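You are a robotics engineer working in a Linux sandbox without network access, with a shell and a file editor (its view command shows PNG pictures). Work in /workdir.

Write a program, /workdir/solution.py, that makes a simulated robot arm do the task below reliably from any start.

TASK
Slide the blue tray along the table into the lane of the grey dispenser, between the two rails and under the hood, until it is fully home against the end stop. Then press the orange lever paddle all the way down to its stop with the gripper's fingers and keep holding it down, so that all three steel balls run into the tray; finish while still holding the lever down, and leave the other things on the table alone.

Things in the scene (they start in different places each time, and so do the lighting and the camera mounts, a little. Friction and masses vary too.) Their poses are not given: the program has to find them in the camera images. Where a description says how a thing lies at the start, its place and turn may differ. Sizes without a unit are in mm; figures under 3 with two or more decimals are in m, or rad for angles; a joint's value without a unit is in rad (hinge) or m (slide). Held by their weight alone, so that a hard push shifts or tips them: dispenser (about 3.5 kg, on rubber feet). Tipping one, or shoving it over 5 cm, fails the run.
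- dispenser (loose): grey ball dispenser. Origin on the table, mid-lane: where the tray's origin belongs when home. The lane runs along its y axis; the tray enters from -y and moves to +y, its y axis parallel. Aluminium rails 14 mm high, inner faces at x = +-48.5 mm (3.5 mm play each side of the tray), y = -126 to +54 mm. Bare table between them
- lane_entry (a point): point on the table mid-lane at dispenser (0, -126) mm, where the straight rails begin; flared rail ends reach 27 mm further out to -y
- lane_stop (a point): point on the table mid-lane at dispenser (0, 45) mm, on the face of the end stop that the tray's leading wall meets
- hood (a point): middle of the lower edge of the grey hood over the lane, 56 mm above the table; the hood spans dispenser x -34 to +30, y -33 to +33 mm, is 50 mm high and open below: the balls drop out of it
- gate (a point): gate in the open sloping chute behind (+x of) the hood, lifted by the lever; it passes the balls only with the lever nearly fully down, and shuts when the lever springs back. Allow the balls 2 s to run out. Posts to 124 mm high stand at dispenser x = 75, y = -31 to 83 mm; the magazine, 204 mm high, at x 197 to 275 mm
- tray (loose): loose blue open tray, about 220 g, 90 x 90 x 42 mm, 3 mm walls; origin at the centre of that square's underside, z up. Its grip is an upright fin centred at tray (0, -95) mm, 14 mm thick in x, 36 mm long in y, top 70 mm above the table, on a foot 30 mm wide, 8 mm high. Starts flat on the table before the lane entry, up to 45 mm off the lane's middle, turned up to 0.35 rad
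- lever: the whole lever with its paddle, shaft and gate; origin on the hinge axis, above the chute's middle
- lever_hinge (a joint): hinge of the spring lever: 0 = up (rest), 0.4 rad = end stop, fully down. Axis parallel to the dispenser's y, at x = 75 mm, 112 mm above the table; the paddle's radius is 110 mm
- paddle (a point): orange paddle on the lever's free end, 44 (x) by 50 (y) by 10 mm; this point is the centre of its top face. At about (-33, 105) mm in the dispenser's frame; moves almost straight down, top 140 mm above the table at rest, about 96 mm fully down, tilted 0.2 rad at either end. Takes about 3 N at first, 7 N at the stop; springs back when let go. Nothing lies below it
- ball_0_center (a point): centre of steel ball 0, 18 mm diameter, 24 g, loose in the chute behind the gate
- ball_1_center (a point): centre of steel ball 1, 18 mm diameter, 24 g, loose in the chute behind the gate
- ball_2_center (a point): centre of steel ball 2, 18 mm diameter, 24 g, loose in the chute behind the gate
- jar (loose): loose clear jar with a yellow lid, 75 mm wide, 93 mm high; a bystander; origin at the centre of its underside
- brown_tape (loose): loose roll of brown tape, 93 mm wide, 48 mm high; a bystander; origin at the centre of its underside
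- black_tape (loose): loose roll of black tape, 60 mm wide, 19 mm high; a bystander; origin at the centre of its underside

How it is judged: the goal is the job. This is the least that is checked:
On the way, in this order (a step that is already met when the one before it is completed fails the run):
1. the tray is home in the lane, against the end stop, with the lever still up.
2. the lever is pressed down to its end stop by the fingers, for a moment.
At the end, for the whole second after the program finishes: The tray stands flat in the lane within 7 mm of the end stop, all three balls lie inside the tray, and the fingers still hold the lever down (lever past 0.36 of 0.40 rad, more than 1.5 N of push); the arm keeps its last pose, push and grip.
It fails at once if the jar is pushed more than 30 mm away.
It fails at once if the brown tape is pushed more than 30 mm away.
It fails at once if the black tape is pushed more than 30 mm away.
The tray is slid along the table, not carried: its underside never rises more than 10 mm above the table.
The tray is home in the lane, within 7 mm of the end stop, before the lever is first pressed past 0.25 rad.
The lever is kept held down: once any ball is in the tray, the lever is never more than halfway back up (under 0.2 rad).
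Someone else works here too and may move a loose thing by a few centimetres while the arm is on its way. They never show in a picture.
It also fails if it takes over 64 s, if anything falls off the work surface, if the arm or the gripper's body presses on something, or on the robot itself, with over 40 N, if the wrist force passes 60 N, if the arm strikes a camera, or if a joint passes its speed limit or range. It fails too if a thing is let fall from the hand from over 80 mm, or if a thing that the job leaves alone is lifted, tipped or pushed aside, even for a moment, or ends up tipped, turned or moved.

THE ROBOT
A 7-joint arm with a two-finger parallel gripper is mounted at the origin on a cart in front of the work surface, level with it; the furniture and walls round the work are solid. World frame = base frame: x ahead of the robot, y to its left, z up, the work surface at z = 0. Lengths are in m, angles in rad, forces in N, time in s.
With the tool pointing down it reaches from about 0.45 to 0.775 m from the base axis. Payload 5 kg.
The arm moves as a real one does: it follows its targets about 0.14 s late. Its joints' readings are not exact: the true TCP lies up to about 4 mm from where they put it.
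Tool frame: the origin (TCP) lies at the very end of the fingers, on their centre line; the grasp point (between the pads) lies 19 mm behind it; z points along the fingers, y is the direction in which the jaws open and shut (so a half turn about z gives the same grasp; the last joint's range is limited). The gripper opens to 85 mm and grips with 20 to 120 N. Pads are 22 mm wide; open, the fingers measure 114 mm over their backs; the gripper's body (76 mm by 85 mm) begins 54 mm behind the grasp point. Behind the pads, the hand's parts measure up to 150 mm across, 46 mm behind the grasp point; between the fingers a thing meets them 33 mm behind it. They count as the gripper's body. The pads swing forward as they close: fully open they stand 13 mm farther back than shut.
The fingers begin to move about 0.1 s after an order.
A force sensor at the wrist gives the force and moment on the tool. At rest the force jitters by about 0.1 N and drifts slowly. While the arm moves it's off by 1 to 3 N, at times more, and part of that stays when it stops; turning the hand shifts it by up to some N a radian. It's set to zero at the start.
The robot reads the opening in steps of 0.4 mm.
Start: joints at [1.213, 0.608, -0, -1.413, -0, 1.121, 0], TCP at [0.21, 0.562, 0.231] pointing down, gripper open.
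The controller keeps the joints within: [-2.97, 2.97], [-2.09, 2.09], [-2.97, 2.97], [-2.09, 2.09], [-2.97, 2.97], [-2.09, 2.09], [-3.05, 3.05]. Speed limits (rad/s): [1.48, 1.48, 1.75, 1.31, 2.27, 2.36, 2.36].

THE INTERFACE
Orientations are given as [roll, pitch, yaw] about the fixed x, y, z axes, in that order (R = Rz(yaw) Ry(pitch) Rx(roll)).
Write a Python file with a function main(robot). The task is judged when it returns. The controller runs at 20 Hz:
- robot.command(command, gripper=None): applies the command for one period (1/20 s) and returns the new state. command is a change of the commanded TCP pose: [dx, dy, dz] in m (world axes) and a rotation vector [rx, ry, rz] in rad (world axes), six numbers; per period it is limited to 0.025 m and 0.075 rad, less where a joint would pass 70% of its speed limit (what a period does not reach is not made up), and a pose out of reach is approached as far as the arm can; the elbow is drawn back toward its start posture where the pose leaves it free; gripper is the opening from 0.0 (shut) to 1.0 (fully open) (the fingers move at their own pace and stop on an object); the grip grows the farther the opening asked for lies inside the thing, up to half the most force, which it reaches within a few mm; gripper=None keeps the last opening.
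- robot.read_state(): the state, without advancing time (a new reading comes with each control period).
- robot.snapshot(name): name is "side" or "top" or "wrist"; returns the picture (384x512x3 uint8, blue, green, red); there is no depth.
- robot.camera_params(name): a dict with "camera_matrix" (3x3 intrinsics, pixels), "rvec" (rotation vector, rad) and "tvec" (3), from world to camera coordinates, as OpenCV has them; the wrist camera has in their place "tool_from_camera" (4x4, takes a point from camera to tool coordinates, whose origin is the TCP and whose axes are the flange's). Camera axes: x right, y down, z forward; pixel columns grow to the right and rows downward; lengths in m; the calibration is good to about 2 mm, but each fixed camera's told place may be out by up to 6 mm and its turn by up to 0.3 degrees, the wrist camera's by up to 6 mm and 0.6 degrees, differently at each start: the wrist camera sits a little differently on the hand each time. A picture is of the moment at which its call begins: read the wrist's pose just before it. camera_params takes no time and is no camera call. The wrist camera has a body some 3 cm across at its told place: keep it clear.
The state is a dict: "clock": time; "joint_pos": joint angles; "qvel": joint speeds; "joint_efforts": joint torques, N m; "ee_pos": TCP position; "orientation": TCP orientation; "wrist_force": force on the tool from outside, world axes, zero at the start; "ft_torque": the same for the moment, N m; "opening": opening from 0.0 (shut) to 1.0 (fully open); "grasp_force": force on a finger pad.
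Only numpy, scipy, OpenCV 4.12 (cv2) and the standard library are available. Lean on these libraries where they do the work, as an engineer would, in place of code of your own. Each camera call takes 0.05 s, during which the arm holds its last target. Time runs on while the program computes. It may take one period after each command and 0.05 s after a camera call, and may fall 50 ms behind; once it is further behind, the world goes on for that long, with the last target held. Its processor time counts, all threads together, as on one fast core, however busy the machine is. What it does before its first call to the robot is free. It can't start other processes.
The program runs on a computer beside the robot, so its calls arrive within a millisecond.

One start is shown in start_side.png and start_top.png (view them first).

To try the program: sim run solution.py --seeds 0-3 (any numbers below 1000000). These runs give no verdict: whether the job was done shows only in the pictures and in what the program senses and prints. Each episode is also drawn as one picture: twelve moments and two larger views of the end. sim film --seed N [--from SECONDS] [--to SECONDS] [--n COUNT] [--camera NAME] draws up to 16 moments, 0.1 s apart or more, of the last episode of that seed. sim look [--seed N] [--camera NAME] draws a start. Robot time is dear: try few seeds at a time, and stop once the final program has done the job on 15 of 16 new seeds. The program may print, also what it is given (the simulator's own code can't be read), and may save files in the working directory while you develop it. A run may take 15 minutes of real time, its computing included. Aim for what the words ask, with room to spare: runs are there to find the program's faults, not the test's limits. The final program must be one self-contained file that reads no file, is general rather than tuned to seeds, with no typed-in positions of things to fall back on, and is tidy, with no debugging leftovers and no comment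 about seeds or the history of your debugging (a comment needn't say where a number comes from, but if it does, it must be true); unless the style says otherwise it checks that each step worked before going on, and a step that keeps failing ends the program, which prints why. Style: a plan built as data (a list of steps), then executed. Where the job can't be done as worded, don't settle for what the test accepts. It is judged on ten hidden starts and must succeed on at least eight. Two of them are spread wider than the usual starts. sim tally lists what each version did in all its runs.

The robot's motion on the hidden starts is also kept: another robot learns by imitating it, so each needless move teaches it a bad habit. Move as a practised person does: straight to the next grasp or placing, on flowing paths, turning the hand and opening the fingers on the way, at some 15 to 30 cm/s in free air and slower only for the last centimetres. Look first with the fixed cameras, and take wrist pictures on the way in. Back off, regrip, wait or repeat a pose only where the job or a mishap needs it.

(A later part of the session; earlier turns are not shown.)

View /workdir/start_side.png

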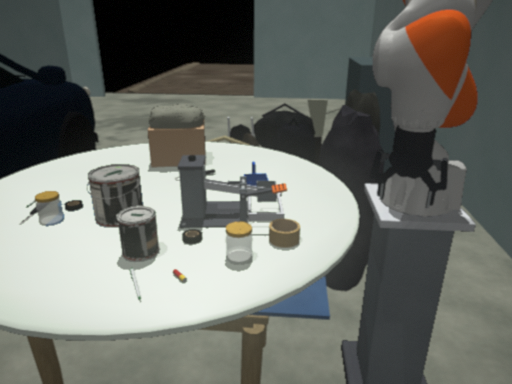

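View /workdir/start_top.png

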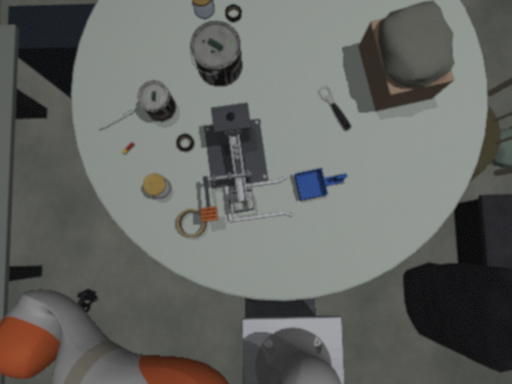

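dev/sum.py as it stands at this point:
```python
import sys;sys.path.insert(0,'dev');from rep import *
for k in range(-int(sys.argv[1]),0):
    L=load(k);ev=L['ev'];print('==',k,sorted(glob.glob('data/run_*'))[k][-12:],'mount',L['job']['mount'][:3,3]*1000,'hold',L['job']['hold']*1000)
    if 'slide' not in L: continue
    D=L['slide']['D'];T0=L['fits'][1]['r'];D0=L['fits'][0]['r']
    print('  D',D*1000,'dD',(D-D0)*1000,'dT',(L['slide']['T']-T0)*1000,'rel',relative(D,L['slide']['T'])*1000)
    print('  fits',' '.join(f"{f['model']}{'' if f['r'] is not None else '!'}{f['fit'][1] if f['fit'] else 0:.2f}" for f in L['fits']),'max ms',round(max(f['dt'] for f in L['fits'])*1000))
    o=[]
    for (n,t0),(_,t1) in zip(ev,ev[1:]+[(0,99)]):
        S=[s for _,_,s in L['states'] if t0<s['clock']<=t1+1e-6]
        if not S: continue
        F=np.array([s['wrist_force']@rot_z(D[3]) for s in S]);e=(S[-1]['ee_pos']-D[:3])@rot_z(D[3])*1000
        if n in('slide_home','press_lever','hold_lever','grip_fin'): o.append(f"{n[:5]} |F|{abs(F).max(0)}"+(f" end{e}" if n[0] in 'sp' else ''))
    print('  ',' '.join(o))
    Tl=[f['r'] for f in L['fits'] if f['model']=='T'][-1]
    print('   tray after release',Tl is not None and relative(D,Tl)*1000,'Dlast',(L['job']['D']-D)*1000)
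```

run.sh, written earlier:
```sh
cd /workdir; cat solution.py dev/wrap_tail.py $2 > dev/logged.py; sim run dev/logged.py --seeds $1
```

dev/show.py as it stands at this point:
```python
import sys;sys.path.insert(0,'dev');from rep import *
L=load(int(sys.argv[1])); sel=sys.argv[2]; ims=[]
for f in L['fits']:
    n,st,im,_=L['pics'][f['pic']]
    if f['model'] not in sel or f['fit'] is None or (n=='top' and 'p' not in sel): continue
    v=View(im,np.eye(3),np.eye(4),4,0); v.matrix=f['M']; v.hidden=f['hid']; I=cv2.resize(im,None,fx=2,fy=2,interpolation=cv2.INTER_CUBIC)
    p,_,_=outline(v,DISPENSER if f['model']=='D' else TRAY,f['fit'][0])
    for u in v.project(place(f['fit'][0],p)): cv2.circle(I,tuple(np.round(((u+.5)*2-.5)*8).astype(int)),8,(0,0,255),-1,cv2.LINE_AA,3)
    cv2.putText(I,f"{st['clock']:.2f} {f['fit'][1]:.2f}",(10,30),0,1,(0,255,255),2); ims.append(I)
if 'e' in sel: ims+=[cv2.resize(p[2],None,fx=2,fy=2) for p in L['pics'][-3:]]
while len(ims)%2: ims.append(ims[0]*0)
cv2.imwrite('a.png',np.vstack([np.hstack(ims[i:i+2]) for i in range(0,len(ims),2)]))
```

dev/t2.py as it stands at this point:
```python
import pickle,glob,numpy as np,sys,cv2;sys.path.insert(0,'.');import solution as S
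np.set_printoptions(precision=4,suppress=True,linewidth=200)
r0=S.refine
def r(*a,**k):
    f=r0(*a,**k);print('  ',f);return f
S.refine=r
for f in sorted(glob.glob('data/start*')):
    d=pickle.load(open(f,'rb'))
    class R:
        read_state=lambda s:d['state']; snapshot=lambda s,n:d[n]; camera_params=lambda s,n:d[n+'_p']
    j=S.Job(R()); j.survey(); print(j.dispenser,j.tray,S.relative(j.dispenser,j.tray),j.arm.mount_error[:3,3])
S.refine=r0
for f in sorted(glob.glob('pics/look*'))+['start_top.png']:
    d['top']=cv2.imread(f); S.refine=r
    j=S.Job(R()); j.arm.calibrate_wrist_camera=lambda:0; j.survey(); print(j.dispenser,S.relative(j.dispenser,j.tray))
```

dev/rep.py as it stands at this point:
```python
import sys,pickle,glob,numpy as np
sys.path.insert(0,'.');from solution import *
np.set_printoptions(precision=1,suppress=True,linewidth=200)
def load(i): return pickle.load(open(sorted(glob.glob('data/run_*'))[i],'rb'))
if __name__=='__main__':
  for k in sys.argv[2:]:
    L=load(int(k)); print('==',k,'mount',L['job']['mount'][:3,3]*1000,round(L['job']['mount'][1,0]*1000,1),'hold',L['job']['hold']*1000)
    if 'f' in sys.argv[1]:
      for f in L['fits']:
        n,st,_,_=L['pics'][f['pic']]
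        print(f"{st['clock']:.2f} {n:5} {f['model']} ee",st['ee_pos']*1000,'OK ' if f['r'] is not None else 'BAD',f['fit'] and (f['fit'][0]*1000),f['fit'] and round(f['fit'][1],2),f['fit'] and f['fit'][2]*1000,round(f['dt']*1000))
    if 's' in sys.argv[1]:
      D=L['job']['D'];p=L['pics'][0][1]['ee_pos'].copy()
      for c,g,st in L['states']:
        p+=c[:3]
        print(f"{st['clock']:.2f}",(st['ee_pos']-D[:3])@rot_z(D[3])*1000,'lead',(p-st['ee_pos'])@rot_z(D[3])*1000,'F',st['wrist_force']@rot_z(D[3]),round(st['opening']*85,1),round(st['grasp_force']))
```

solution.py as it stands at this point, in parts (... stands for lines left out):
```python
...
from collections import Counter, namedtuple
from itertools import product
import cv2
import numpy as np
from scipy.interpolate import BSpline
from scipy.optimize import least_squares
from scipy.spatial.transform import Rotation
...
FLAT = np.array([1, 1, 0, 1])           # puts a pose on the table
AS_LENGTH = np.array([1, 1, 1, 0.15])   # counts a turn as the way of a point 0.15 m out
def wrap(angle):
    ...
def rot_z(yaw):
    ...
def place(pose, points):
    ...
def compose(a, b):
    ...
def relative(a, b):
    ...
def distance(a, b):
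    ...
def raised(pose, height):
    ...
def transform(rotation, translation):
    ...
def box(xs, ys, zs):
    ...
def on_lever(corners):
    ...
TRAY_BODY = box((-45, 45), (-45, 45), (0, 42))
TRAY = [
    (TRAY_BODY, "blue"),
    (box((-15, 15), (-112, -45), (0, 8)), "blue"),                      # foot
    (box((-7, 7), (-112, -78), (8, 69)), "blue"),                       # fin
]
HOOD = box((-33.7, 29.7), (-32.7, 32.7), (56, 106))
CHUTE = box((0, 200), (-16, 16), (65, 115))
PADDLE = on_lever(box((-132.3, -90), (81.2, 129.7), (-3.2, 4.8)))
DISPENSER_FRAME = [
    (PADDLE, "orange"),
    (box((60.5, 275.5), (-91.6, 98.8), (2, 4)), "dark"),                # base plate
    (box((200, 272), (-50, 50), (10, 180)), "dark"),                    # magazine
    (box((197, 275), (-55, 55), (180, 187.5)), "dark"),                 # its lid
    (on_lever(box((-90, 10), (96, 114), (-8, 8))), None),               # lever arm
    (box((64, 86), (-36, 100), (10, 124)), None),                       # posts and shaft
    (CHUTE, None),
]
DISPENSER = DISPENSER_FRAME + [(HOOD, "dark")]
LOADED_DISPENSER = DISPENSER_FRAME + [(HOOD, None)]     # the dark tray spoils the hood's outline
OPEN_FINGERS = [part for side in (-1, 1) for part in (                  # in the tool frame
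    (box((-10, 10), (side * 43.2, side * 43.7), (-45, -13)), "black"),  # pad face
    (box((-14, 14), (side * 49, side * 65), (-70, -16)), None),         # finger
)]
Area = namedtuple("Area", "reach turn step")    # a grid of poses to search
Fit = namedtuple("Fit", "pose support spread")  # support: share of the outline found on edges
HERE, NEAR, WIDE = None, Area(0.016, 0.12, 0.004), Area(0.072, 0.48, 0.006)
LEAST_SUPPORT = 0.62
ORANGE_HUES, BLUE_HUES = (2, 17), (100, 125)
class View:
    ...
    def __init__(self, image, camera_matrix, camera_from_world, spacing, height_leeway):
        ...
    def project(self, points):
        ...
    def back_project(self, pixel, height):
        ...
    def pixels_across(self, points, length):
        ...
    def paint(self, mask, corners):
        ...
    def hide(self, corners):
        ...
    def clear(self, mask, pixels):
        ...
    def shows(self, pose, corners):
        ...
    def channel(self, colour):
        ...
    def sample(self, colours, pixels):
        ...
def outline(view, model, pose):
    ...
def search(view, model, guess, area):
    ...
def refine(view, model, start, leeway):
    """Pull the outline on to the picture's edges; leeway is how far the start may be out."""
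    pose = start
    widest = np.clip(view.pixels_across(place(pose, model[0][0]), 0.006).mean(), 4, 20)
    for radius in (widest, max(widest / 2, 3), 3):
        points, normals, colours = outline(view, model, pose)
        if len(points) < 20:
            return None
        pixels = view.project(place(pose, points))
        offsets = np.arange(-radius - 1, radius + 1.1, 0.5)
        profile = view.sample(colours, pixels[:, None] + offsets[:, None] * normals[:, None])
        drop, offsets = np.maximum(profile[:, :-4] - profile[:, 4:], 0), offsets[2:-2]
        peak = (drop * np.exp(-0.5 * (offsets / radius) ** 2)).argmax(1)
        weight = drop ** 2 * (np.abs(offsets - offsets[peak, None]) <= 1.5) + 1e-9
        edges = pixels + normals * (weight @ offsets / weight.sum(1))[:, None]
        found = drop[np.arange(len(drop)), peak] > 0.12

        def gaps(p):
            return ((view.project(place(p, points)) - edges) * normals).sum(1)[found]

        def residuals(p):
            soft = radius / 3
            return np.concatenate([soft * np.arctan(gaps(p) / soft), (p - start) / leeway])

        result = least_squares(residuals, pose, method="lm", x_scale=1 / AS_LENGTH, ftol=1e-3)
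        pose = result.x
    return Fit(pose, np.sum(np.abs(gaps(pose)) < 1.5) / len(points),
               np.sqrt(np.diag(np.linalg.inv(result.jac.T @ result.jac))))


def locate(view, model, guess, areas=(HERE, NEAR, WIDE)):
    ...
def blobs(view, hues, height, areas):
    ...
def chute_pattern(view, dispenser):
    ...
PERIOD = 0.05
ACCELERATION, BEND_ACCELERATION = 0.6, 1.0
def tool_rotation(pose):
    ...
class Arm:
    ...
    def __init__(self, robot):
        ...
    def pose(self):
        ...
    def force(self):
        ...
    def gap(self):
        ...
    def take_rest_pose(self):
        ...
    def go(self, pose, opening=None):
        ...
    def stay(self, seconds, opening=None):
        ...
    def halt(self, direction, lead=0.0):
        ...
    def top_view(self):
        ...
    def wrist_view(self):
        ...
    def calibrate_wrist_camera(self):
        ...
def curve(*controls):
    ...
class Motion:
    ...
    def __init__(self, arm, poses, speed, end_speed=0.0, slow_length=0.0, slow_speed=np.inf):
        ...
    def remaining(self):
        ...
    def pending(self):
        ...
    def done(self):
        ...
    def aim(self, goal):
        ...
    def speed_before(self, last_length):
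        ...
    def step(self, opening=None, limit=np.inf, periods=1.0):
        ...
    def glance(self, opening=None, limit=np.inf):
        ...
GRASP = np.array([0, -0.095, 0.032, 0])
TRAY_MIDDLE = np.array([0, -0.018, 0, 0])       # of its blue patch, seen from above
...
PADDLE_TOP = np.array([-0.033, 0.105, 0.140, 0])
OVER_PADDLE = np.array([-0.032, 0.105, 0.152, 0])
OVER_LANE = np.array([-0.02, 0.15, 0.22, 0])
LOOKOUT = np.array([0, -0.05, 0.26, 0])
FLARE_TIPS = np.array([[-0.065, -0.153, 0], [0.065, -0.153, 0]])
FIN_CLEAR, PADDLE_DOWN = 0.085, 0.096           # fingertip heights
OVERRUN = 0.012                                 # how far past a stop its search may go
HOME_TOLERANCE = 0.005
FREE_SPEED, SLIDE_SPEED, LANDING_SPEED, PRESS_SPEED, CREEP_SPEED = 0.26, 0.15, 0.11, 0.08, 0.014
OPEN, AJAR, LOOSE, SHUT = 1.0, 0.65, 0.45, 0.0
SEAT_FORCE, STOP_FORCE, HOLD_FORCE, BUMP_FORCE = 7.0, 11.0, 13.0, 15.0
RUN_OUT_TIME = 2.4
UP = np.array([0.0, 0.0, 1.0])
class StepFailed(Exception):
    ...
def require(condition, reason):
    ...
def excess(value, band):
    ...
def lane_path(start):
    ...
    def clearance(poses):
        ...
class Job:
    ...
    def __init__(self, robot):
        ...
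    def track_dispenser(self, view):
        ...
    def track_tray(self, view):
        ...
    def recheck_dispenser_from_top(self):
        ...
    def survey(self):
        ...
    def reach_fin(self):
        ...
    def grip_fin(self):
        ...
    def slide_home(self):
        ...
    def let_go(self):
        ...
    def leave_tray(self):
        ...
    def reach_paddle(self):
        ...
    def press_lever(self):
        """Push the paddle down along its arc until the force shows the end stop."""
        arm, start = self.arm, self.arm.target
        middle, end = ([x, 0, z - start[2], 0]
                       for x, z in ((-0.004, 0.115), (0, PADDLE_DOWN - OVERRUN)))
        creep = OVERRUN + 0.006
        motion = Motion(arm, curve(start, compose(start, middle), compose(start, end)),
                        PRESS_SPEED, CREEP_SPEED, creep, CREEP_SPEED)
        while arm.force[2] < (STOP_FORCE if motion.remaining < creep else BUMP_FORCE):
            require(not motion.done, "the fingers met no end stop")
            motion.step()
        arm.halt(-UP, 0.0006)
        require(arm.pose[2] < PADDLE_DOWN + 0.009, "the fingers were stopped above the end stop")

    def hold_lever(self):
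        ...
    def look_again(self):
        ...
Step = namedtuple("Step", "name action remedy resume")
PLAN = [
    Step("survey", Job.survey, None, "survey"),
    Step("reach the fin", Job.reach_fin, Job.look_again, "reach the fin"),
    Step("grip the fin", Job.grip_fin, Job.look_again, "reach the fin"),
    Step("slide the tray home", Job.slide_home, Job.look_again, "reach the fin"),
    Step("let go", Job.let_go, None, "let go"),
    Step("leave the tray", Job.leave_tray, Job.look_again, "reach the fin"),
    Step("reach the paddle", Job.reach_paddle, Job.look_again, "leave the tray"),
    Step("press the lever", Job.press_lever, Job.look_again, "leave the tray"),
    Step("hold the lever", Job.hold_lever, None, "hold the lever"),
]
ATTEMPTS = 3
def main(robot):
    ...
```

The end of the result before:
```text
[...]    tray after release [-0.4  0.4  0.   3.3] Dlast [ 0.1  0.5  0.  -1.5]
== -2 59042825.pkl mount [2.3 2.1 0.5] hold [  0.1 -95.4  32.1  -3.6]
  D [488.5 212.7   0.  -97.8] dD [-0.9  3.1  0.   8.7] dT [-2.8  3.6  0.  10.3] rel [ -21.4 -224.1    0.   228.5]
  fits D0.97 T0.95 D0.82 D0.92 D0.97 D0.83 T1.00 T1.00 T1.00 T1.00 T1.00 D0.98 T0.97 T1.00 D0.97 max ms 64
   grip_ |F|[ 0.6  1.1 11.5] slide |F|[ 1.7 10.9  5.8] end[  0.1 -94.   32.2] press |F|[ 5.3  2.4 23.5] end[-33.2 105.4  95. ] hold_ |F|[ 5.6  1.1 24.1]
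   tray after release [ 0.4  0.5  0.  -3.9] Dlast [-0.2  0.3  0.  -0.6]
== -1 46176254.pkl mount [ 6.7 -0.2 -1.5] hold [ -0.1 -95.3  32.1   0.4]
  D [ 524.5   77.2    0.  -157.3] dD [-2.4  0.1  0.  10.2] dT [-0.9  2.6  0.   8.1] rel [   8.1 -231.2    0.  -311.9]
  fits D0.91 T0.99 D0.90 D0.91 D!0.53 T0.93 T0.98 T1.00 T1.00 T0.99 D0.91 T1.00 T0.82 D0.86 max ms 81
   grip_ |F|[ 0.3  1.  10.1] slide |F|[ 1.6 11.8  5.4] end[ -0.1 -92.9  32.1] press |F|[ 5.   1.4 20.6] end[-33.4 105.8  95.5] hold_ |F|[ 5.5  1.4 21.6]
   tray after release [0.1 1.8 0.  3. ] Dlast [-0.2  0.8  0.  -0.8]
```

```bash
cd /workdir; sed -i 's/arm.halt(-UP, 0.0006)/arm.halt(-UP)/' solution.py
cat > dev/fa.py <<'E'
_tt=Job.track_tray; _on=[True]
def _t(self,view):
    if self.arm.pose[2]<THR: _on[0]=False
    if _on[0]:
        if not hasattr(self,'_f'): self._f=self.tray+OFF
        self.tray=self._f; return True
    return _tt(self,view)
Job.track_tray=_t
E
(cat dev/fa.py; echo "THR=0.15; OFF=np.array([.035,-.025,0,.2])") > dev/f1.py
(cat dev/fa.py; echo "THR=0.105; OFF=np.array([-.03,.03,0,-.15])") > dev/f2.py
cat > dev/f3.py <<'E'
_rc=Job.recheck_dispenser_from_top
def _r(self):
    o=np.array([.03,-.02,0,.08]); self.dispenser=self.dispenser+o; self.dispenser_from_top=self.dispenser_from_top+o; _rc(self)
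    self.dispenser=compose(self.dispenser,np.array([.008,0,0,0]))
Job.recheck_dispenser_from_top=_r
E
cat > dev/f4.py <<'E'
_rc=Job.recheck_dispenser_from_top; _n=[0]
def _r(self):
    _rc(self); _n[0]+=1
    if _n[0]==1: self.dispenser=compose(self.dispenser,np.array([-.025,0,0,0]))
Job.recheck_dispenser_from_top=_r
E
for i in 1 2 3 4; do bash dev/run.sh $((7+i)) dev/f$i.py 2>&1 | grep -v '1 run'; done; python3 dev/sum.py 4; python3 - <<'E'
import sys;sys.path.insert(0,'dev');from rep import *
for k in range(-8,0):
    t=np.array([s['clock'] for _,_,s in load(k)['states']]);print(k,t[0],[(round(a,2),round(d,2)) for a,d in zip(t.tolist(),np.diff(t).tolist()) if abs(d-.05)>.005 and abs(d-.1)>.005])
E
```

```text
seed 8: ran (19.15 s)
  peaks (forces smoothed over 0.04 s; joint_speed as a share of its limit): {'wrist_N': 22.67, 'joint_speed': 0.57}
  printed:
    'reach the fin' failed: the tray moved under the hand
    chute -0.04 Done: the tray is home, the balls have left the chute and the lever is held down.
    /workdir/data/run_1799215213397451833.pkl [('survey', 0.0), ('reach_fin', 0.0), ('look_again', 4.3), ('reach_fin', 6.55), ('grip_fin', 9.05), ('slide_home', 9.5), ('let_go', 12.1), ('leave_tray', 12.3), ('reach_paddle', 12.85), ('press_lever', 13.95), ('hold_lever', 15.25)]
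seed 8 drawn, picture: /workdir/pics/film_14_8.png
seed 9: ran (18.35 s)
  peaks (forces smoothed over 0.04 s; joint_speed as a share of its limit): {'wrist_N': 18.48, 'joint_speed': 0.38}
  printed:
    'reach the fin' failed: the tray moved under the hand
    chute -0.11 Done: the tray is home, the balls have left the chute and the lever is held down.
    /workdir/data/run_1799215249269941969.pkl [('survey', 0.0), ('reach_fin', 0.0), ('look_again', 3.85), ('reach_fin', 5.85), ('grip_fin', 8.3), ('slide_home', 8.75), ('let_go', 11.3), ('leave_tray', 11.5), ('reach_paddle', 12.05), ('press_lever', 13.15), ('hold_lever', 14.45)]
seed 9 drawn, picture: /workdir/pics/film_15_9.png
seed 10: ran (19.25 s)
  peaks (forces smoothed over 0.04 s; joint_speed as a share of its limit): {'wrist_N': 26.23, 'joint_speed': 0.38}
  printed:
    chute 1.0 'slide the tray home' failed: the tray stuck 166 mm short of home
    chute 0.94 'slide the tray home' failed: the tray stuck 186 mm short of home
    chute 0.85 'slide the tray home' failed: the tray stuck 168 mm short of home
    Giving up: 'slide the tray home' failed 3 times.
    /workdir/data/run_1799215277979267535.pkl [('survey', 0.0), ('reach_fin', 0.0), ('grip_fin', 5.2), ('slide_home', 5.65), ('look_again', 6.65), ('reach_fin', 9.1), ('grip_fin', 11.35), ('slide_home', 11.8), ('look_again', 12.25), ('reach_fin', 14.7), ('grip_fin', 17.0), ('slide_home', 17.45)]
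seed 10 drawn, picture: /workdir/pics/film_16_10.png
seed 11: ran (20.61 s, 0.16 s of it while the program computed)
  peaks (forces smoothed over 0.04 s; joint_speed as a share of its limit): {'wrist_N': 49.94, 'joint_speed': 0.52}
  printed:
    'slide the tray home' failed: the tray stuck 8 mm short of home
    chute 0.45 'slide the tray home' failed: the tray stuck 183 mm short of home
    chute 0.38 'slide the tray home' failed: the tray stuck 63 mm short of home
    Giving up: 'slide the tray home' failed 3 times.
    /workdir/data/run_1799215324848751960.pkl [('survey', 0.0), ('reach_fin', 0.0), ('grip_fin', 4.75), ('slide_home', 5.2), ('look_again', 7.2), ('reach_fin', 9.2), ('grip_fin', 11.13), ('slide_home', 11.61), ('look_again', 12.66), ('reach_fin', 15.11), ('grip_fin', 17.41), ('slide_home', 17.86)]
seed 11 drawn, picture: /workdir/pics/film_17_11.png
== -4 97451833.pkl mount [3.9 2.7 0.6] hold [ -0.1 -95.4  32.1   0.5]
  D [484.   34.7   0.  118.3] dD [3.  5.  0.  2.9] dT [ 2.5 11.   0.  23.8] rel [  33.1 -249.2    0.   -87. ]
  fits D1.00 T0.79 D0.97 D0.98 D0.91 T1.00 T0.98 D0.96 T1.00 D0.98 D0.71 T1.00 T0.99 T1.00 T1.00 T0.99 D1.00 T0.97 T0.99 D0.87 max ms 44
   grip_ |F|[0.8 0.9 5.6] slide |F|[ 2.3 12.1  5.1] end[  0.1 -94.   32.3] press |F|[ 4.9  1.  22.9] end[-33.2 105.2  95.4] hold_ |F|[ 5.3  0.7 22.8]
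   tray after release [ 0.8  0.6  0.  -5.3] Dlast [-0.1  0.1  0.  -0.1]
== -3 69941969.pkl mount [ 2.4 -1.9  0.6] hold [  0.1 -94.8  32.1   0.4]
  D [472.1 167.1   0.  120.4] dD [-5.9  2.3  0.  10.5] dT [-6.5  3.2  0.  -1.3] rel [  16.8 -223.4    0.   290.8]
  fits D0.98 T1.00 D0.90 D0.96 D0.87 D0.93 T0.97 D0.80 T1.00 D0.73 D0.96 T0.99 T0.98 T1.00 T1.00 T1.00 D0.97 T1.00 T0.96 D0.97 max ms 34
   grip_ |F|[2.4 1.9 7.6] slide |F|[ 2.1 12.9  5.5] end[  0.  -94.4  32.1] press |F|[ 4.8  1.9 18.9] end[-33.2 105.3  95.5] hold_ |F|[ 4.7  2.1 18. ]
   tray after release [ 0.3  0.4  0.  -2.1] Dlast [-0.1  0.3  0.   0.3]
== -2 79267535.pkl mount [ 5.8  4.3 -3.8] hold [  0.2 -94.9  32.1   0.7]
  D [ 521.1   24.1    0.  -130.6] dD [14.5  6.1  0.  10. ] dT [  25.8   95.1    0.  -193.1] rel [  -0.8 -178.9    0.    27.8]
  fits D1.00 T0.85 D0.96 D0.98 D0.98 T1.00 T1.00 T1.00 T1.00 T1.00 T1.00 D0.99 T1.00 D0.98 T1.00 D0.97 D0.77 T1.00 T1.00 T1.00 T1.00 D1.00 T1.00 D0.94 T1.00 D0.93 D0.91 T1.00 T1.00 T1.00 T1.00 T0.99 D1.00 T0.99 max ms 38
   grip_ |F|[0.8 2.3 6.5] slide |F|[13.8 13.3 13.7] end[  -5.2 -269.2   32.2] grip_ |F|[1.  1.4 8.1] slide |F|[13.2 11.8 11.9] end[   1.7 -273.8   32.2] grip_ |F|[1.1 1.1 8.2] slide |F|[13.4 26.5 13.1] end[   0.9 -262.7   32.1]
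   tray after release [  -0.8 -178.9    0.    27.8] Dlast [0. 0. 0. 0.]
== -1 48751960.pkl mount [ 7.1 -1.2 -2.7] hold [ -2.5 -94.2  32.7  -1. ]
  D [ 561.9  201.1    0.  -658.7] dD [  98.7  134.1    0.  -468.1] dT [  33.8  203.3    0.  -152.4] rel [ -20.  -197.8    0.    63.5]
  fits D0.91 T1.00 D0.65 D!0.49 T0.99 T0.97 T0.97 T0.94 T0.99 D0.91 T1.00 D!0.10 T1.00 D!0.17 D!0.12 T1.00 T0.99 T0.96 D0.98 T1.00 D0.72 T1.00 D0.83 D0.71 T0.98 T0.98 T0.85 T1.00 T1.00 D0.98 T0.89 max ms 83
   grip_ |F|[ 1.5  1.1 16.9] slide |F|[ 6.7 13.1  7.9] end[  37.7 -263.1   32.3] grip_ |F|[0.6 1.4 6.7] slide |F|[ 7.2 14.9 31.5] end[ -17.3 -294.2   36.3] grip_ |F|[ 0.9  6.1 50.5] slide |F|[ 7.  17.  47.1] end[  -3.1 -157.3   37. ]
   tray after release [ -20.  -197.8    0.    63.5] Dlast [0. 0. 0. 0.]
-8 0.2 []
-7 0.225 []
-6 0.25 []
-5 0.15 []
-4 0.15 []
-3 0.15 []
-2 0.15 []
-1 0.15 [(9.2, 0.18), (11.18, 0.18)]
```

```bash
cd /workdir; python3 dev/rep.py fs -1 | awk '/wrist|top/ || ($1>5.6 && $1<7.3)'; python3 dev/rep.py s -2 | awk '($1>6.2 && $1<6.8)'; python3 - <<'E'
import sys;sys.path.insert(0,'dev');from rep import *
import re
s=open('dev/show.py').read().replace("for f in L['fits']:","for f in L['fits'][:int(sys.argv[3]) if len(sys.argv)>3 else 99]:");open('dev/show.py','w').write(s)
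E
python3 dev/show.py -1 D 13
```

View /workdir/a.png

```text
0.05 top   D ee [210.1 562.  231.3] OK  [ 463.2   67.    -0.  -190.6] 0.91 [0.4 0.6 0.  3.3] 20
0.05 top   T ee [210.1 562.  231.3] OK  [ 391.2 -146.4   -0.  -442.8] 1.0 [0.6 0.7 0.  9.8] 16
2.40 wrist D ee [422.1 102.5 214.7] OK  [ 474.7   67.4   -1.3 -178.8] 0.65 [0.2 0.1 0.5 1.7] 43
2.65 wrist D ee [419.9  37.7 212. ] BAD [ 474.3   69.5    1.5 -182.2] 0.49 [0.2 0.6 0.8 4.2] 80
2.90 wrist T ee [406.7 -25.8 208.6] OK  [ 402.8 -148.3   -1.3 -442.3] 0.99 [0.3 0.5 0.8 3.8] 24
3.15 wrist T ee [392.8 -88.  199.2] OK  [ 402.2 -147.4   -1.5 -435.2] 0.97 [0.2 0.3 0.6 2.6] 11
3.40 wrist T ee [ 383.3 -147.8  178. ] OK  [ 401.7 -146.3   -2.3 -435.6] 0.97 [0.1 0.2 0.5 2. ] 6
3.65 wrist T ee [ 372.  -196.7  139.6] OK  [ 401.7 -143.9   -2.2 -436.2] 0.94 [0.1 0.1 0.3 1.5] 9
3.90 wrist T ee [ 365.2 -219.6  101. ] OK  [ 401.5 -142.7   -2.4 -437.5] 0.99 [0.1 0.1 0.3 1.2] 11
4.80 top   D ee [ 361.3 -228.7   32.3] OK  [ 463.1   67.    -0.  -190.7] 0.91 [0.4 0.6 0.  3.2] 14
5.20 wrist T ee [ 361.4 -228.8   32.1] OK  [ 401.7 -142.    -1.3 -433.6] 1.0 [0.1 0.1 0.1 1.3] 7
9.20 wrist D ee [441.3  22.6 259.9] BAD [ 523.9  121.3   -0.  -228.4] 0.1 [ 1.6  2.4  1.  16.9] 78
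9.20 wrist T ee [441.3  22.6 259.9] OK  [ 450.2   62.    -0.4 -178.4] 1.0 [0.2 0.3 0.8 2.8] 20
9.48 wrist D ee [441.2  21.5 258.6] BAD [ 538.7  153.    -0.  -400.6] 0.17 [ 1.3  1.3  1.  10.4] 51
9.73 wrist D ee [439.3   6.6 236.7] BAD [ 438.8  104.5   -0.2 -194.8] 0.12 [ 3.3  4.6  0.9 58.5] 64
9.98 wrist T ee [436.5 -14.4 183. ] OK  [ 449.2   61.8   -2.5 -179.2] 1.0 [0.1 0.2 0.6 2.1] 8
10.23 wrist T ee [434.2 -26.  124.7] OK  [ 448.5   62.5   -2.5 -180.1] 0.99 [0.2 0.2 0.6 3. ] 12
10.48 wrist T ee [432.8 -29.5  89.9] OK  [ 448.2   62.9   -2.3 -179.4] 0.96 [0.2 0.1 0.4 2.3] 12
11.18 top   D ee [431.2 -30.6  32.5] OK  [ 547.2  197.4   -0.  -656.8] 0.98 [0.5 0.5 0.  3.1] 83
11.61 wrist T ee [431.4 -30.6  32.1] OK  [ 448.1   63.    -1.3 -176. ] 1.0 [0.  0.1 0.1 1.3] 15
15.11 wrist D ee [504.2 162.2 260. ] OK  [ 552.4  209.9   -0.6 -659.4] 0.72 [0.2 0.2 0.8 1.4] 31
15.11 wrist T ee [504.2 162.2 260. ] OK  [ 424.9   55.5   -0.5 -604.1] 1.0 [0.3 0.4 0.7 3. ] 8
15.31 wrist D ee [503.1 160.9 259.4] OK  [ 562.   201.3   -3.3 -660. ] 0.83 [0.2 0.3 0.8 1.5] 24
15.56 wrist D ee [488.4 140.  251.9] OK  [ 560.1  198.4   -3.6 -644.2] 0.71 [0.2 0.2 0.8 2.1] 34
15.81 wrist T ee [457.9  97.  231.9] OK  [ 422.5   53.1   -2.  -602.6] 0.98 [0.2 0.3 0.7 2.5] 12
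16.06 wrist T ee [424.8  51.  200.1] OK  [ 422.2   53.5   -2.8 -602.3] 0.98 [0.2 0.2 0.6 2.1] 14
16.31 wrist T ee [395.8  11.5 156.3] OK  [ 421.2   54.1   -3.5 -602.1] 0.85 [0.1 0.1 0.4 1.6] 25
16.56 wrist T ee [378.7 -10.8 111.4] OK  [ 422.7   56.9   -2.8 -601.4] 1.0 [0.1 0.1 0.3 1.2] 11
16.81 wrist T ee [372.6 -17.8  82.5] OK  [ 422.9   57.4   -2.7 -601.4] 1.0 [0.1 0.1 0.2 1.1] 11
17.46 top   D ee [370.  -19.7  33.1] OK  [ 550.3  200.6   -0.  -671.9] 0.98 [0.5 0.5 0.  3.1] 18
17.86 wrist T ee [370.6 -20.   33.1] OK  [ 425.    56.9    0.3 -595.2] 0.89 [0.1 0.1 0.1 1.5] 9
5.65 [ 115.3 -448.3   32.2] lead [ 6.  12.8  0.1] F [-0.2 -0.2 -1.9] 13.4 58
5.70 [ 117.7 -443.7   32.2] lead [ 4.5 14.3  0.1] F [ 0.8 -2.5 -1.3] 13.4 58
5.75 [ 119.6 -438.4   32.2] lead [ 2.  15.   0.1] F [ 0.8 -1.9 -1. ] 13.4 58
5.80 [ 120.9 -433.    32.3] lead [-1.3 14.4 -0. ] F [  6.7 -11.    2.7] 13.4 59
5.85 [ 121.1 -427.8   32.4] lead [-4.7 15.3 -0.1] F [  4.7 -12.4   3.4] 13.4 60
5.90 [ 119.9 -422.3   32.4] lead [-6.9 16.5 -0.1] F [  3.3 -11.6   3.4] 13.4 61
5.95 [ 117.6 -416.5   32.3] lead [-8.  17.2 -0.1] F [  2.8 -12.3   3.1] 13.4 62
6.00 [ 114.7 -410.2   32.3] lead [-8.7 17.7 -0. ] F [  1.4 -12.7   2.6] 13.4 63
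6.05 [ 111.6 -403.8   32.3] lead [-9.  17.9 -0. ] F [  0.9 -13.1   2.8] 13.4 63
6.10 [ 108.2 -397.2   32.3] lead [-9.1 17.9 -0. ] F [  0.3 -12.5   3.7] 13.4 63
6.15 [ 104.9 -390.6   32.3] lead [-9.3 17.9 -0. ] F [  1.  -11.5   3.8] 13.4 63
6.20 [ 101.4 -383.9   32.3] lead [-9.3 17.9 -0. ] F [  0.3 -11.6   3.2] 13.4 63
6.25 [  97.9 -377.3   32.3] lead [-9.4 17.9 -0. ] F [  0.8 -11.7   2.3] 13.4 62
6.30 [  94.5 -370.7   32.3] lead [-9.4 18.  -0. ] F [  0.9 -11.5   2.3] 13.4 62
6.35 [  91.  -364.1   32.3] lead [-9.4 17.9 -0. ] F [  1.4 -11.9   2.1] 13.4 62
6.40 [  87.5 -357.4   32.3] lead [-9.4 17.9 -0. ] F [  0.7 -11.1   2.6] 13.4 61
6.45 [  83.9 -350.8   32.3] lead [-9.4 17.9  0. ] F [  0.4 -11.4   2.3] 13.4 61
6.50 [  80.4 -344.1   32.3] lead [-9.4 17.9  0. ] F [ -0.3 -11.2   2. ] 13.4 61
6.55 [  76.9 -337.5   32.3] lead [-9.4 17.9  0. ] F [  0.5 -10.1   2.6] 13.4 61
6.60 [  73.5 -330.9   32.3] lead [-9.4 17.9 -0. ] F [ 0.3 -9.9  2.6] 13.4 61
6.65 [  70.  -324.2   32.3] lead [-9.5 17.9 -0. ] F [ 0.9 -9.5  2.6] 13.4 60
6.70 [  66.4 -317.6   32.3] lead [-9.4 17.9  0. ] F [ 1.1 -9.4  1.5] 13.4 60
6.75 [  62.9 -311.    32.3] lead [-9.4 17.9 -0. ] F [ 0.9 -9.4  3.6] 13.4 60
6.80 [  59.4 -304.3   32.3] lead [-9.4 17.9  0. ] F [ 1.5 -9.3  1.5] 13.4 60
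6.85 [  55.9 -297.7   32.3] lead [-9.4 17.9  0. ] F [ 1.  -9.3  2.8] 13.4 60
6.90 [  52.5 -291.    32.3] lead [-9.3 17.8 -0. ] F [ 2.6 -9.5  3.2] 13.4 60
6.95 [  49.  -284.5   32.3] lead [-8.6 16.4  0. ] F [ 2.3 -8.6  2.6] 13.4 60
7.00 [  45.7 -278.2   32.3] lead [-7.3 14.   0. ] F [ 1.4 -7.9  2.5] 13.4 59
7.05 [  42.8 -272.8   32.3] lead [-5.7 11.1  0. ] F [ 1.3 -7.6  2.4] 13.4 59
7.10 [  40.5 -268.3   32.3] lead [-3.9  7.6  0. ] F [ 1.2 -7.9  2.5] 13.4 59
7.15 [  38.8 -265.1   32.3] lead [-2.6  5.2 -0. ] F [ 1.6 -7.4  2.5] 13.4 59
7.20 [  37.7 -263.1   32.3] lead [ 1.2 -2.   0. ] F [ 1.1 -6.4  2.2] 13.4 59
7.25 [  37.6 -263.    32.3] lead [ 1.2 -2.1  0. ] F [-1.1 -2.4  0.3] 13.4 59
6.25 [  -1.  -325.7   32.1] lead [-2.8 18.3 -0.1] F [ 0.6 -2.3  2.5] 13.4 59
6.30 [  -2.1 -318.8   32.1] lead [-2.3 18.8 -0.1] F [-0.3 -2.4  1.8] 13.4 59
6.35 [  -2.9 -311.8   32.1] lead [-1.8 19.3 -0.1] F [ 0.2 -1.6  1.7] 13.4 59
6.40 [  -3.5 -304.7   32.1] lead [-1.2 19.6 -0.1] F [-0.3 -1.8  2.6] 13.4 59
6.45 [  -3.9 -297.3   32.1] lead [-0.8 19.8 -0.1] F [-0.3 -2.1  3.7] 13.4 59
6.50 [  -4.2 -289.9   32.1] lead [-0.5 19.8 -0.1] F [-0.4 -1.7  3. ] 13.4 59
6.55 [  -4.3 -282.4   32.1] lead [-0.4 19.9 -0.1] F [-5.9 -5.5  5.6] 13.4 60
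6.60 [  -4.8 -275.4   32.1] lead [ 0.1 20.3 -0.1] F [-13.8 -13.3  13.7] 13.4 65
6.65 [  -5.2 -269.2   32.2] lead [ 0.5 -5.9 -0.1] F [-9.4 -6.7  6. ] 13.4 60
6.70 [  -4.7 -267.    32.1] lead [-0.1 -8.  -0.1] F [-0.7  6.7  6.7] 13.4 60
6.75 [  -4.5 -269.7   32.1] lead [-0.2 -5.4 -0.1] F [-0.1  1.2  3. ] 13.4 59
```

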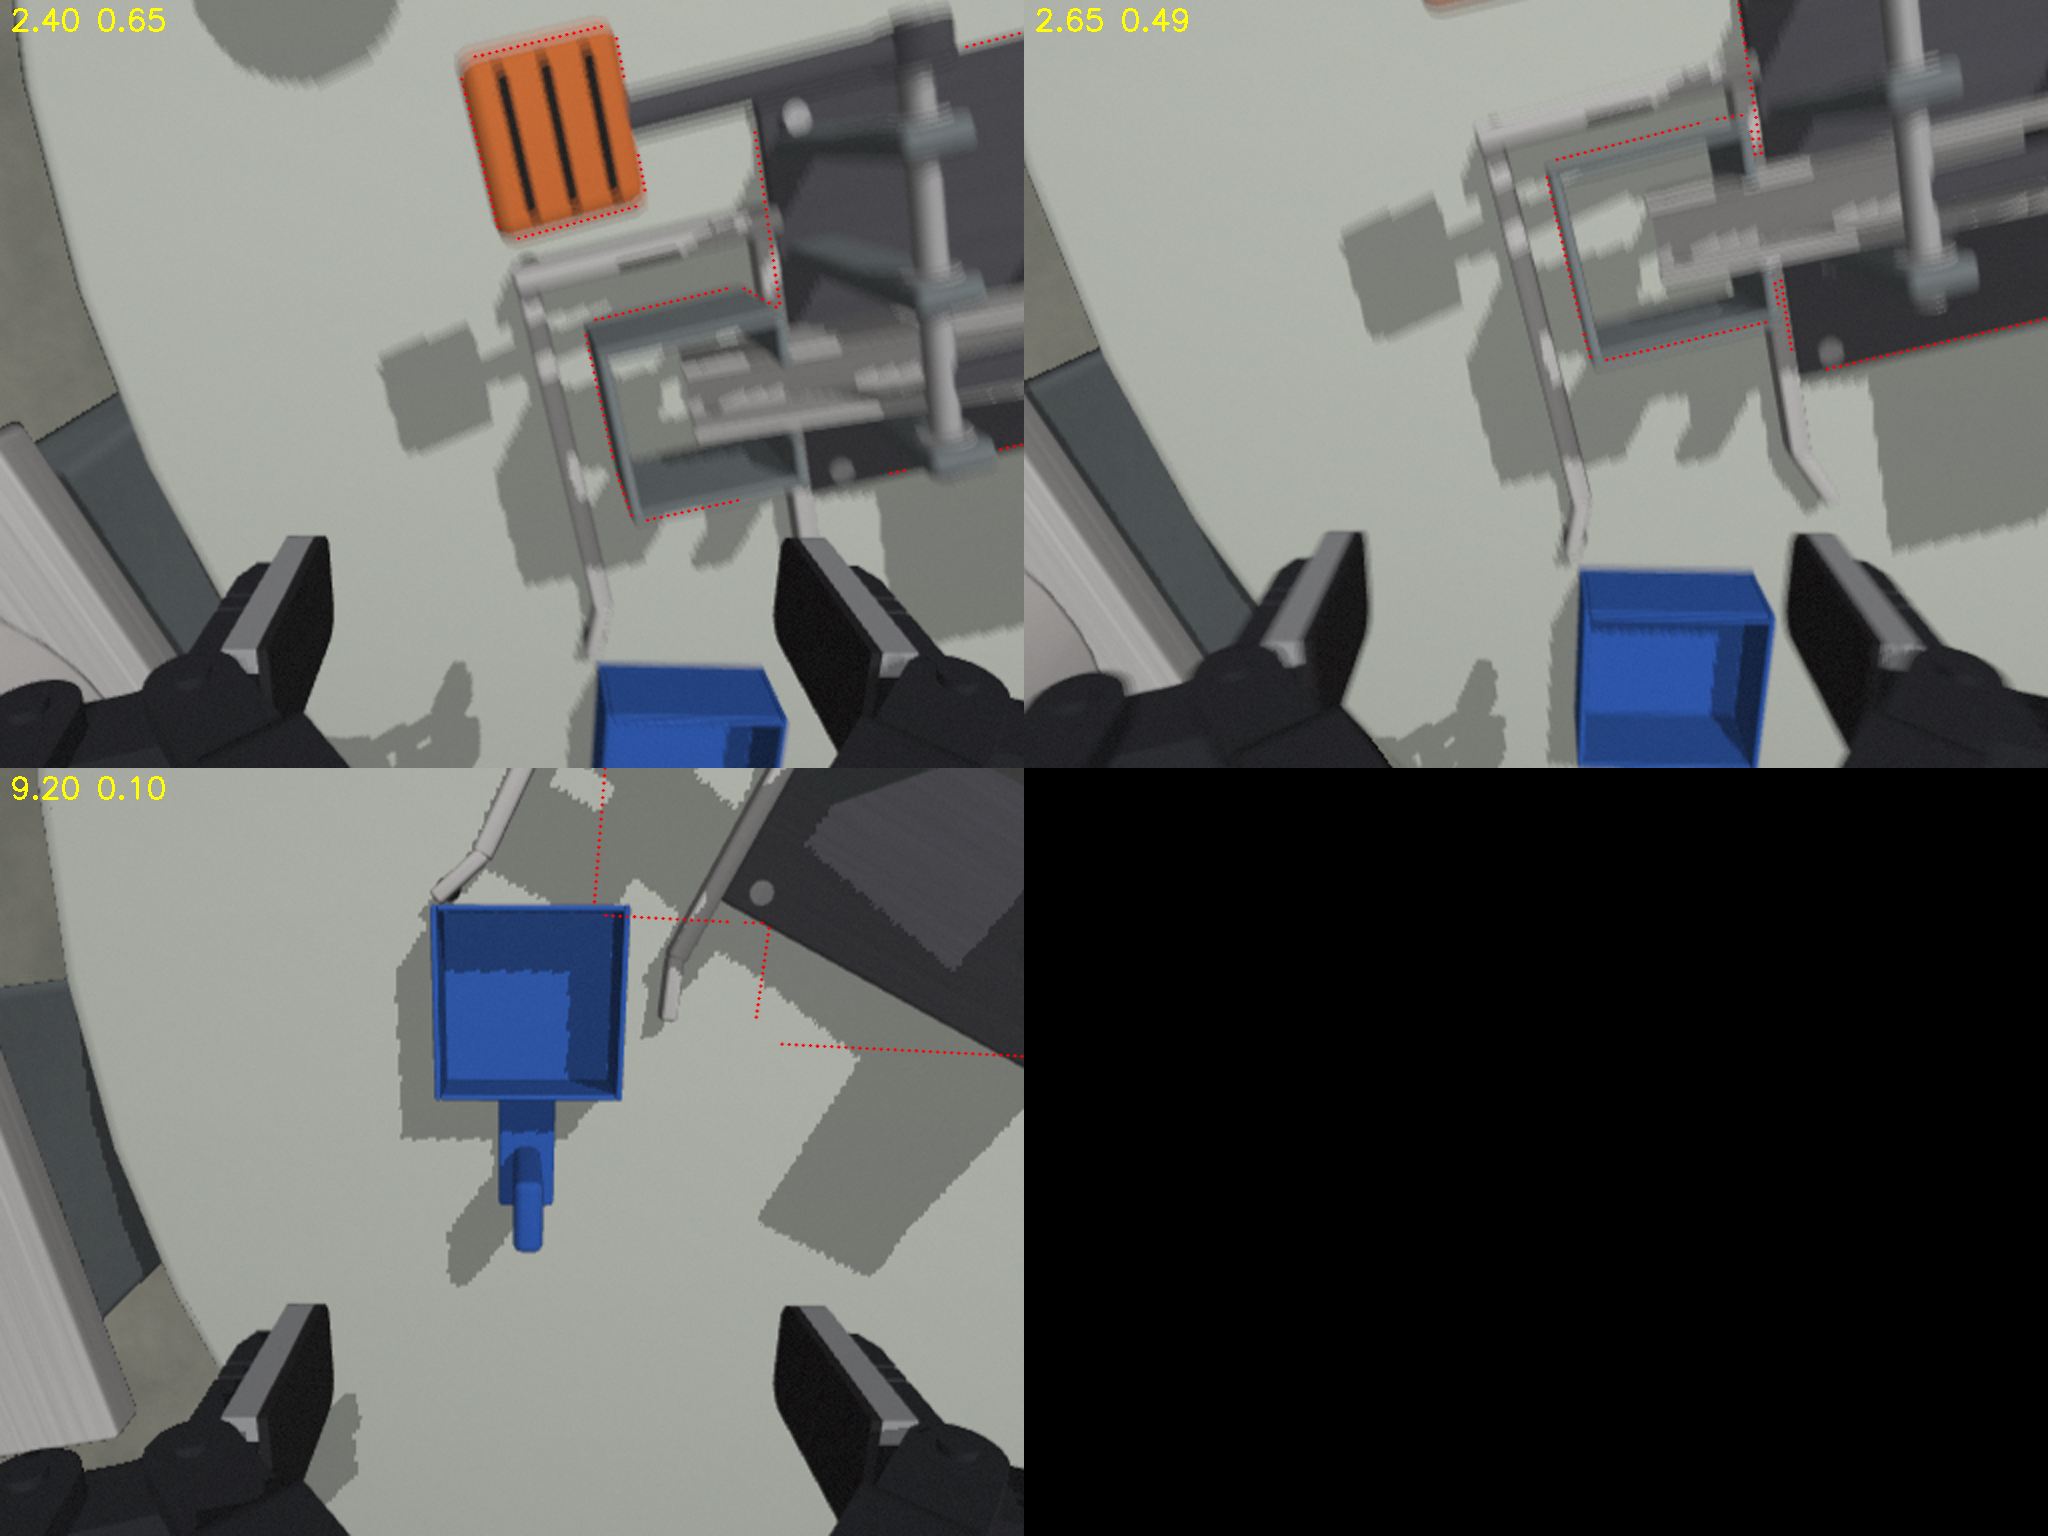

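```bash
cd /workdir; mkdir -p looks; for s in $(seq 100 179); do f=$(sim look --seed $s --camera top | sed 's/picture: //'); mv $f looks/$s.png; done; cat > dev/stats.py <<'E'
import sys;sys.path.insert(0,'dev');from rep import *
import solution as S
d=pickle.load(open(sorted(glob.glob('data/start*'))[0],'rb'));ref=d['top'].copy()
def feat(im):
    g=cv2.GaussianBlur(cv2.cvtColor(im,cv2.COLOR_BGR2GRAY).astype(np.float32),(0,0),2);return np.clip(g/np.percentile(g,80),0,.9)
m=np.full(ref.shape[:2],255,np.uint8);m[90:260,140:400]=0;m[280:,:230]=0
out=[];sup=[];l0=S.locate
def l(*a): f=l0(*a);sup.append(f.support if f else 0);return f
S.locate=l
for f in sorted(glob.glob('looks/*')):
    im=cv2.imread(f);sh=cv2.phaseCorrelate(feat(ref),feat(im))[0];W=np.float32([[1,0,sh[0]],[0,1,sh[1]]])
    _,W=cv2.findTransformECC(feat(ref),feat(im),W,cv2.MOTION_AFFINE,(3,60,1e-5),m,5)
    d['top']=cv2.warpAffine(im,W,(512,384),flags=cv2.INTER_LINEAR|cv2.WARP_INVERSE_MAP,borderMode=cv2.BORDER_REPLICATE)
    class R:
        read_state=lambda s:d['state']; snapshot=lambda s,n:d[n]; camera_params=lambda s,n:d[n+'_p']
    j=Job(R());sup.clear()
    try:j.survey()
    except StepFailed: print(f,'FAIL',sup);continue
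    D,T=j.dispenser,j.tray;r=lambda p:np.hypot(*p[:2])
    out.append([int(f[6:9])/1000,D[0],D[1],D[3],*relative(D,T)[[0,1,3]],r(compose(T,GRASP)),r(compose(D,GRASP)),r(compose(D,PADDLE_TOP)),min(sup)])
o=np.array(out)*1000;print(len(o));print(o.min(0));print(o.max(0));print(o[np.argsort(o[:,7:10].min(1))[:8]]);print(o[np.argsort(o[:,10])[:5]])
E
python3 dev/stats.py
```

```text
80
[ 100.   437.9  -77.6 -206.   -45.2 -272.3 -343.9  445.5  426.7  431.3  712.5]
[ 179.   548.1  238.3  183.8   47.7 -221.2  348.9  686.6  566.8  598.2 1000. ]
[[ 140.   438.1  101.  -121.1   11.2 -243.7 -180.1  455.7  426.7  467.4  871.7]
 [ 117.   448.3  -22.9  -72.9    5.6 -262.6  -63.9  567.2  456.7  431.3  923.1]
 [ 148.   443.5   46.3   53.9  -10.1 -226.8 -180.8  513.4  451.3  431.6  930.5]
 [ 160.   444.8   45.9   49.    11.9 -258.  -343.4  535.2  452.1  433.1  891.2]
 [ 161.   446.5  129.1 -105.7   10.6 -263.8 -159.5  463.2  437.9  486.4  861. ]
 [ 118.   449.6   72.2 -121.8    6.6 -271.4  283.8  526.7  438.7  466.   883. ]
 [ 145.   446.5   -3.4 -126.2   36.7 -240.7  195.1  572.3  445.4  439.7  792.2]
 [ 121.   437.9  123.    17.3   10.7 -230.7  -68.9  491.3  440.4  462.8  883.3]]
[[ 113.   534.7    5.    41.2   -1.8 -223.  -258.8  607.1  546.1  509.1  712.5]
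 [ 130.   473.6   16.9  -42.1   23.1 -251.3   15.7  585.6  476.1  461.8  792.2]
 [ 145.   446.5   -3.4 -126.2   36.7 -240.7  195.1  572.3  445.4  439.7  792.2]
 [ 142.   511.3   -3.4  171.    25.8 -231.7 -180.3  659.5  536.4  470.5  825. ]
 [ 126.   534.7   67.5  182.3  -29.5 -269.3  313.4  664.5  552.6  510.6  831.2]]
```

```bash
cd /workdir; cat > dev/bench.py <<'E'
import sys,types,time;sys.path.insert(0,'dev');from rep import *
src=open('solution.py').read()
def variant(*subs):
    s=src
    for a,b in subs: assert a in s,a; s=s.replace(a,b)
    m=types.ModuleType('v');exec(s,m.__dict__);return m
C=[]
for k in range(1,len(glob.glob('data/run_*'))):
    L=load(k);t1=[t for n,t in L['ev'] if n in('slide_home','look_again')]+[6];F=[f for f in L['fits'] if L['pics'][f['pic']][1]['clock']<=min(t1)+.01]
    for M in 'DT':
        W=[f for f in F if f['model']==M and L['pics'][f['pic']][0]=='wrist'];G=[f for f in W if f['r'] is not None]
        if not G: continue
        truth=max(G,key=lambda f:f['fit'][1])['r'] if M=='D' else G[-1]['r']
        if k<6 and M=='D': truth=np.array([[.5409,.1469,0,-.187],[.5244,.0775,0,-.159],[.4255,.1345,0,.190],[.4579,.1072,0,.041],[.4985,.1259,0,-.155]][k-1])
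        for f in W:
            if k<6 and M=='T' and k==2: truth=np.array([.4962,-.153,0,-.468])
            C.append((k,M,L['pics'][f['pic']][2],f['M'],f['hid'],truth))
def run(name,m):
    for M in 'DT':
      for amp in (.008,.045):
        rng=np.random.default_rng(0);E=[];miss=bad=0;sup=[];ts=[]
        for k,MM,im,mat,hid,truth in C:
            if MM!=M:continue
            v=m.View(im,np.eye(3),np.eye(4),5,.001);v.matrix=mat;v.hidden=hid
            t=time.process_time();f=m.locate(v,m.DISPENSER if M=='D' else m.TRAY,truth+rng.uniform(-1,1,4)*[amp,amp,0,amp*5]);ts.append(time.process_time()-t)
            if f is None: miss+=1;continue
            e=relative(truth,f.pose);sup.append(f.support)
            if abs(e[0])>.005 or abs(e[1])>.008 or abs(e[3])>.04: bad+=1;print('     bad',k,e*1000,f.support)
            else:E.append(e)
        E=np.array(E)*1000;print(name,M,amp,'n',len(E),'miss',miss,'bad',bad,'rms',np.sqrt((E**2).mean(0)),'max',abs(E).max(0),'sup',np.percentile(sup,[0,10,50])*100,'ms',np.percentile(ts,[50,100])*1000)
run('base',variant())
if len(sys.argv)>1:
  wide=[('np.arange(-radius - 1, radius + 1.1, 0.5)','np.arange(-radius - 1.5, radius + 1.6, 0.5)'),('profile[:, :-4] - profile[:, 4:], 0), offsets[2:-2]','profile[:, :-6] - profile[:, 6:], 0), offsets[3:-3]'),('<= 1.5) + 1e-9','<= 2.5) + 1e-9')]
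  run('wide',variant(*wide))
  run('wide+tol2',variant(*wide,('np.abs(gaps(pose)) < 1.5','np.abs(gaps(pose)) < 2')))
  run('tol2.3',variant(('np.abs(gaps(pose)) < 1.5','np.abs(gaps(pose)) < 2.3')))
E
OMP_NUM_THREADS=1 python3 dev/bench.py 1
```

```text
base D 0.008 n 35 miss 3 bad 0 rms [0.8 1.2 0.  4.2] max [ 3.1  4.2  0.  17.8] sup [67.4 79.9 94.9] ms [19.9 79.1]
base D 0.045 n 35 miss 3 bad 0 rms [0.8 1.4 0.  4.7] max [ 3.2  4.3  0.  17.8] sup [68.1 79.5 93.4] ms [46.3 53.9]
     bad 5 [  5.6   1.3   0.  -26.2] 0.64
base T 0.008 n 75 miss 0 bad 1 rms [1.  1.4 0.  2.4] max [3.6 5.3 0.  8.6] sup [ 64.   96.2 100. ] ms [ 7.4 33.5]
     bad 5 [  5.6   1.4   0.  -26. ] 0.6274509803921569
     bad 9 [-0.2  8.   0.   0.6] 0.8435374149659864
     bad 11 [-0.  13.6  0.  -1.1] 0.717948717948718
base T 0.045 n 73 miss 0 bad 3 rms [1.  2.1 0.  2.4] max [3.6 7.5 0.  8.4] sup [ 62.7  84.6 100. ] ms [33.4 45.3]
wide D 0.008 n 35 miss 3 bad 0 rms [0.9 1.2 0.  4.2] max [ 3.1  4.1  0.  17.5] sup [69.9 80.8 89.3] ms [11.4 50.3]
wide D 0.045 n 35 miss 3 bad 0 rms [0.9 1.5 0.  5.8] max [ 3.1  4.4  0.  20.3] sup [69.9 80.5 89.6] ms [44.9 54.2]
     bad 5 [  5.5   1.4   0.  -26.5] 0.64
wide T 0.008 n 75 miss 0 bad 1 rms [1.  1.6 0.  2.4] max [3.6 7.1 0.  7.8] sup [64.  95.4 99.7] ms [ 7.5 31.1]
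     bad 5 [  5.5   1.4   0.  -26.3] 0.64
     bad 9 [-0.2  8.1  0.   0.7] 0.8435374149659864
     bad 11 [ 0.  13.6  0.  -1.2] 0.717948717948718
wide T 0.045 n 73 miss 0 bad 3 rms [1.  2.1 0.  2.5] max [3.6 7.5 0.  7.9] sup [64.  84.6 99.3] ms [32.8 45.9]
wide+tol2 D 0.008 n 38 miss 0 bad 0 rms [1.1 1.7 0.  8.6] max [ 3.1  5.5  0.  32. ] sup [65.4 76.  96.6] ms [12.  53.4]
wide+tol2 D 0.045 n 37 miss 1 bad 0 rms [1.  1.8 0.  8.2] max [ 3.3  5.6  0.  31.7] sup [65.1 80.1 96.5] ms [43.8 53.2]
     bad 5 [  5.5   1.4   0.  -26.5] 0.66
wide+tol2 T 0.008 n 75 miss 0 bad 1 rms [1.  1.6 0.  2.4] max [3.6 7.1 0.  7.8] sup [ 66.   98.2 100. ] ms [ 7.7 33.5]
     bad 5 [  5.5   1.4   0.  -26.3] 0.66
     bad 9 [-0.2  8.1  0.   0.7] 0.8571428571428571
     bad 11 [ 0.  13.6  0.  -1.2] 0.7435897435897436
wide+tol2 T 0.045 n 73 miss 0 bad 3 rms [1.  2.1 0.  2.5] max [3.6 7.5 0.  7.9] sup [ 66.   87.4 100. ] ms [34.8 74.5]
tol2.3 D 0.008 n 37 miss 1 bad 0 rms [1.  1.5 0.  7. ] max [ 3.1  4.5  0.  28.3] sup [67.7 76.9 97.6] ms [11.9 47.6]
tol2.3 D 0.045 n 37 miss 1 bad 0 rms [1.  1.8 0.  7.5] max [ 3.2  5.6  0.  29.6] sup [63.8 79.6 97.5] ms [45.8 70.7]
     bad 5 [  5.6   1.3   0.  -26.2] 0.68
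tol2.3 T 0.008 n 75 miss 0 bad 1 rms [1.  1.4 0.  2.4] max [3.6 5.3 0.  8.6] sup [ 68.   99.7 100. ] ms [ 7.7 33.9]
     bad 5 [  5.6   1.4   0.  -26. ] 0.6666666666666666
     bad 9 [-0.2  8.   0.   0.6] 0.8639455782312925
     bad 11 [-0.  13.6  0.  -1.1] 0.7435897435897436
tol2.3 T 0.045 n 73 miss 0 bad 3 rms [1.  2.1 0.  2.4] max [3.6 7.5 0.  8.4] sup [ 66.7  87.2 100. ] ms [33.9 57.5]
```

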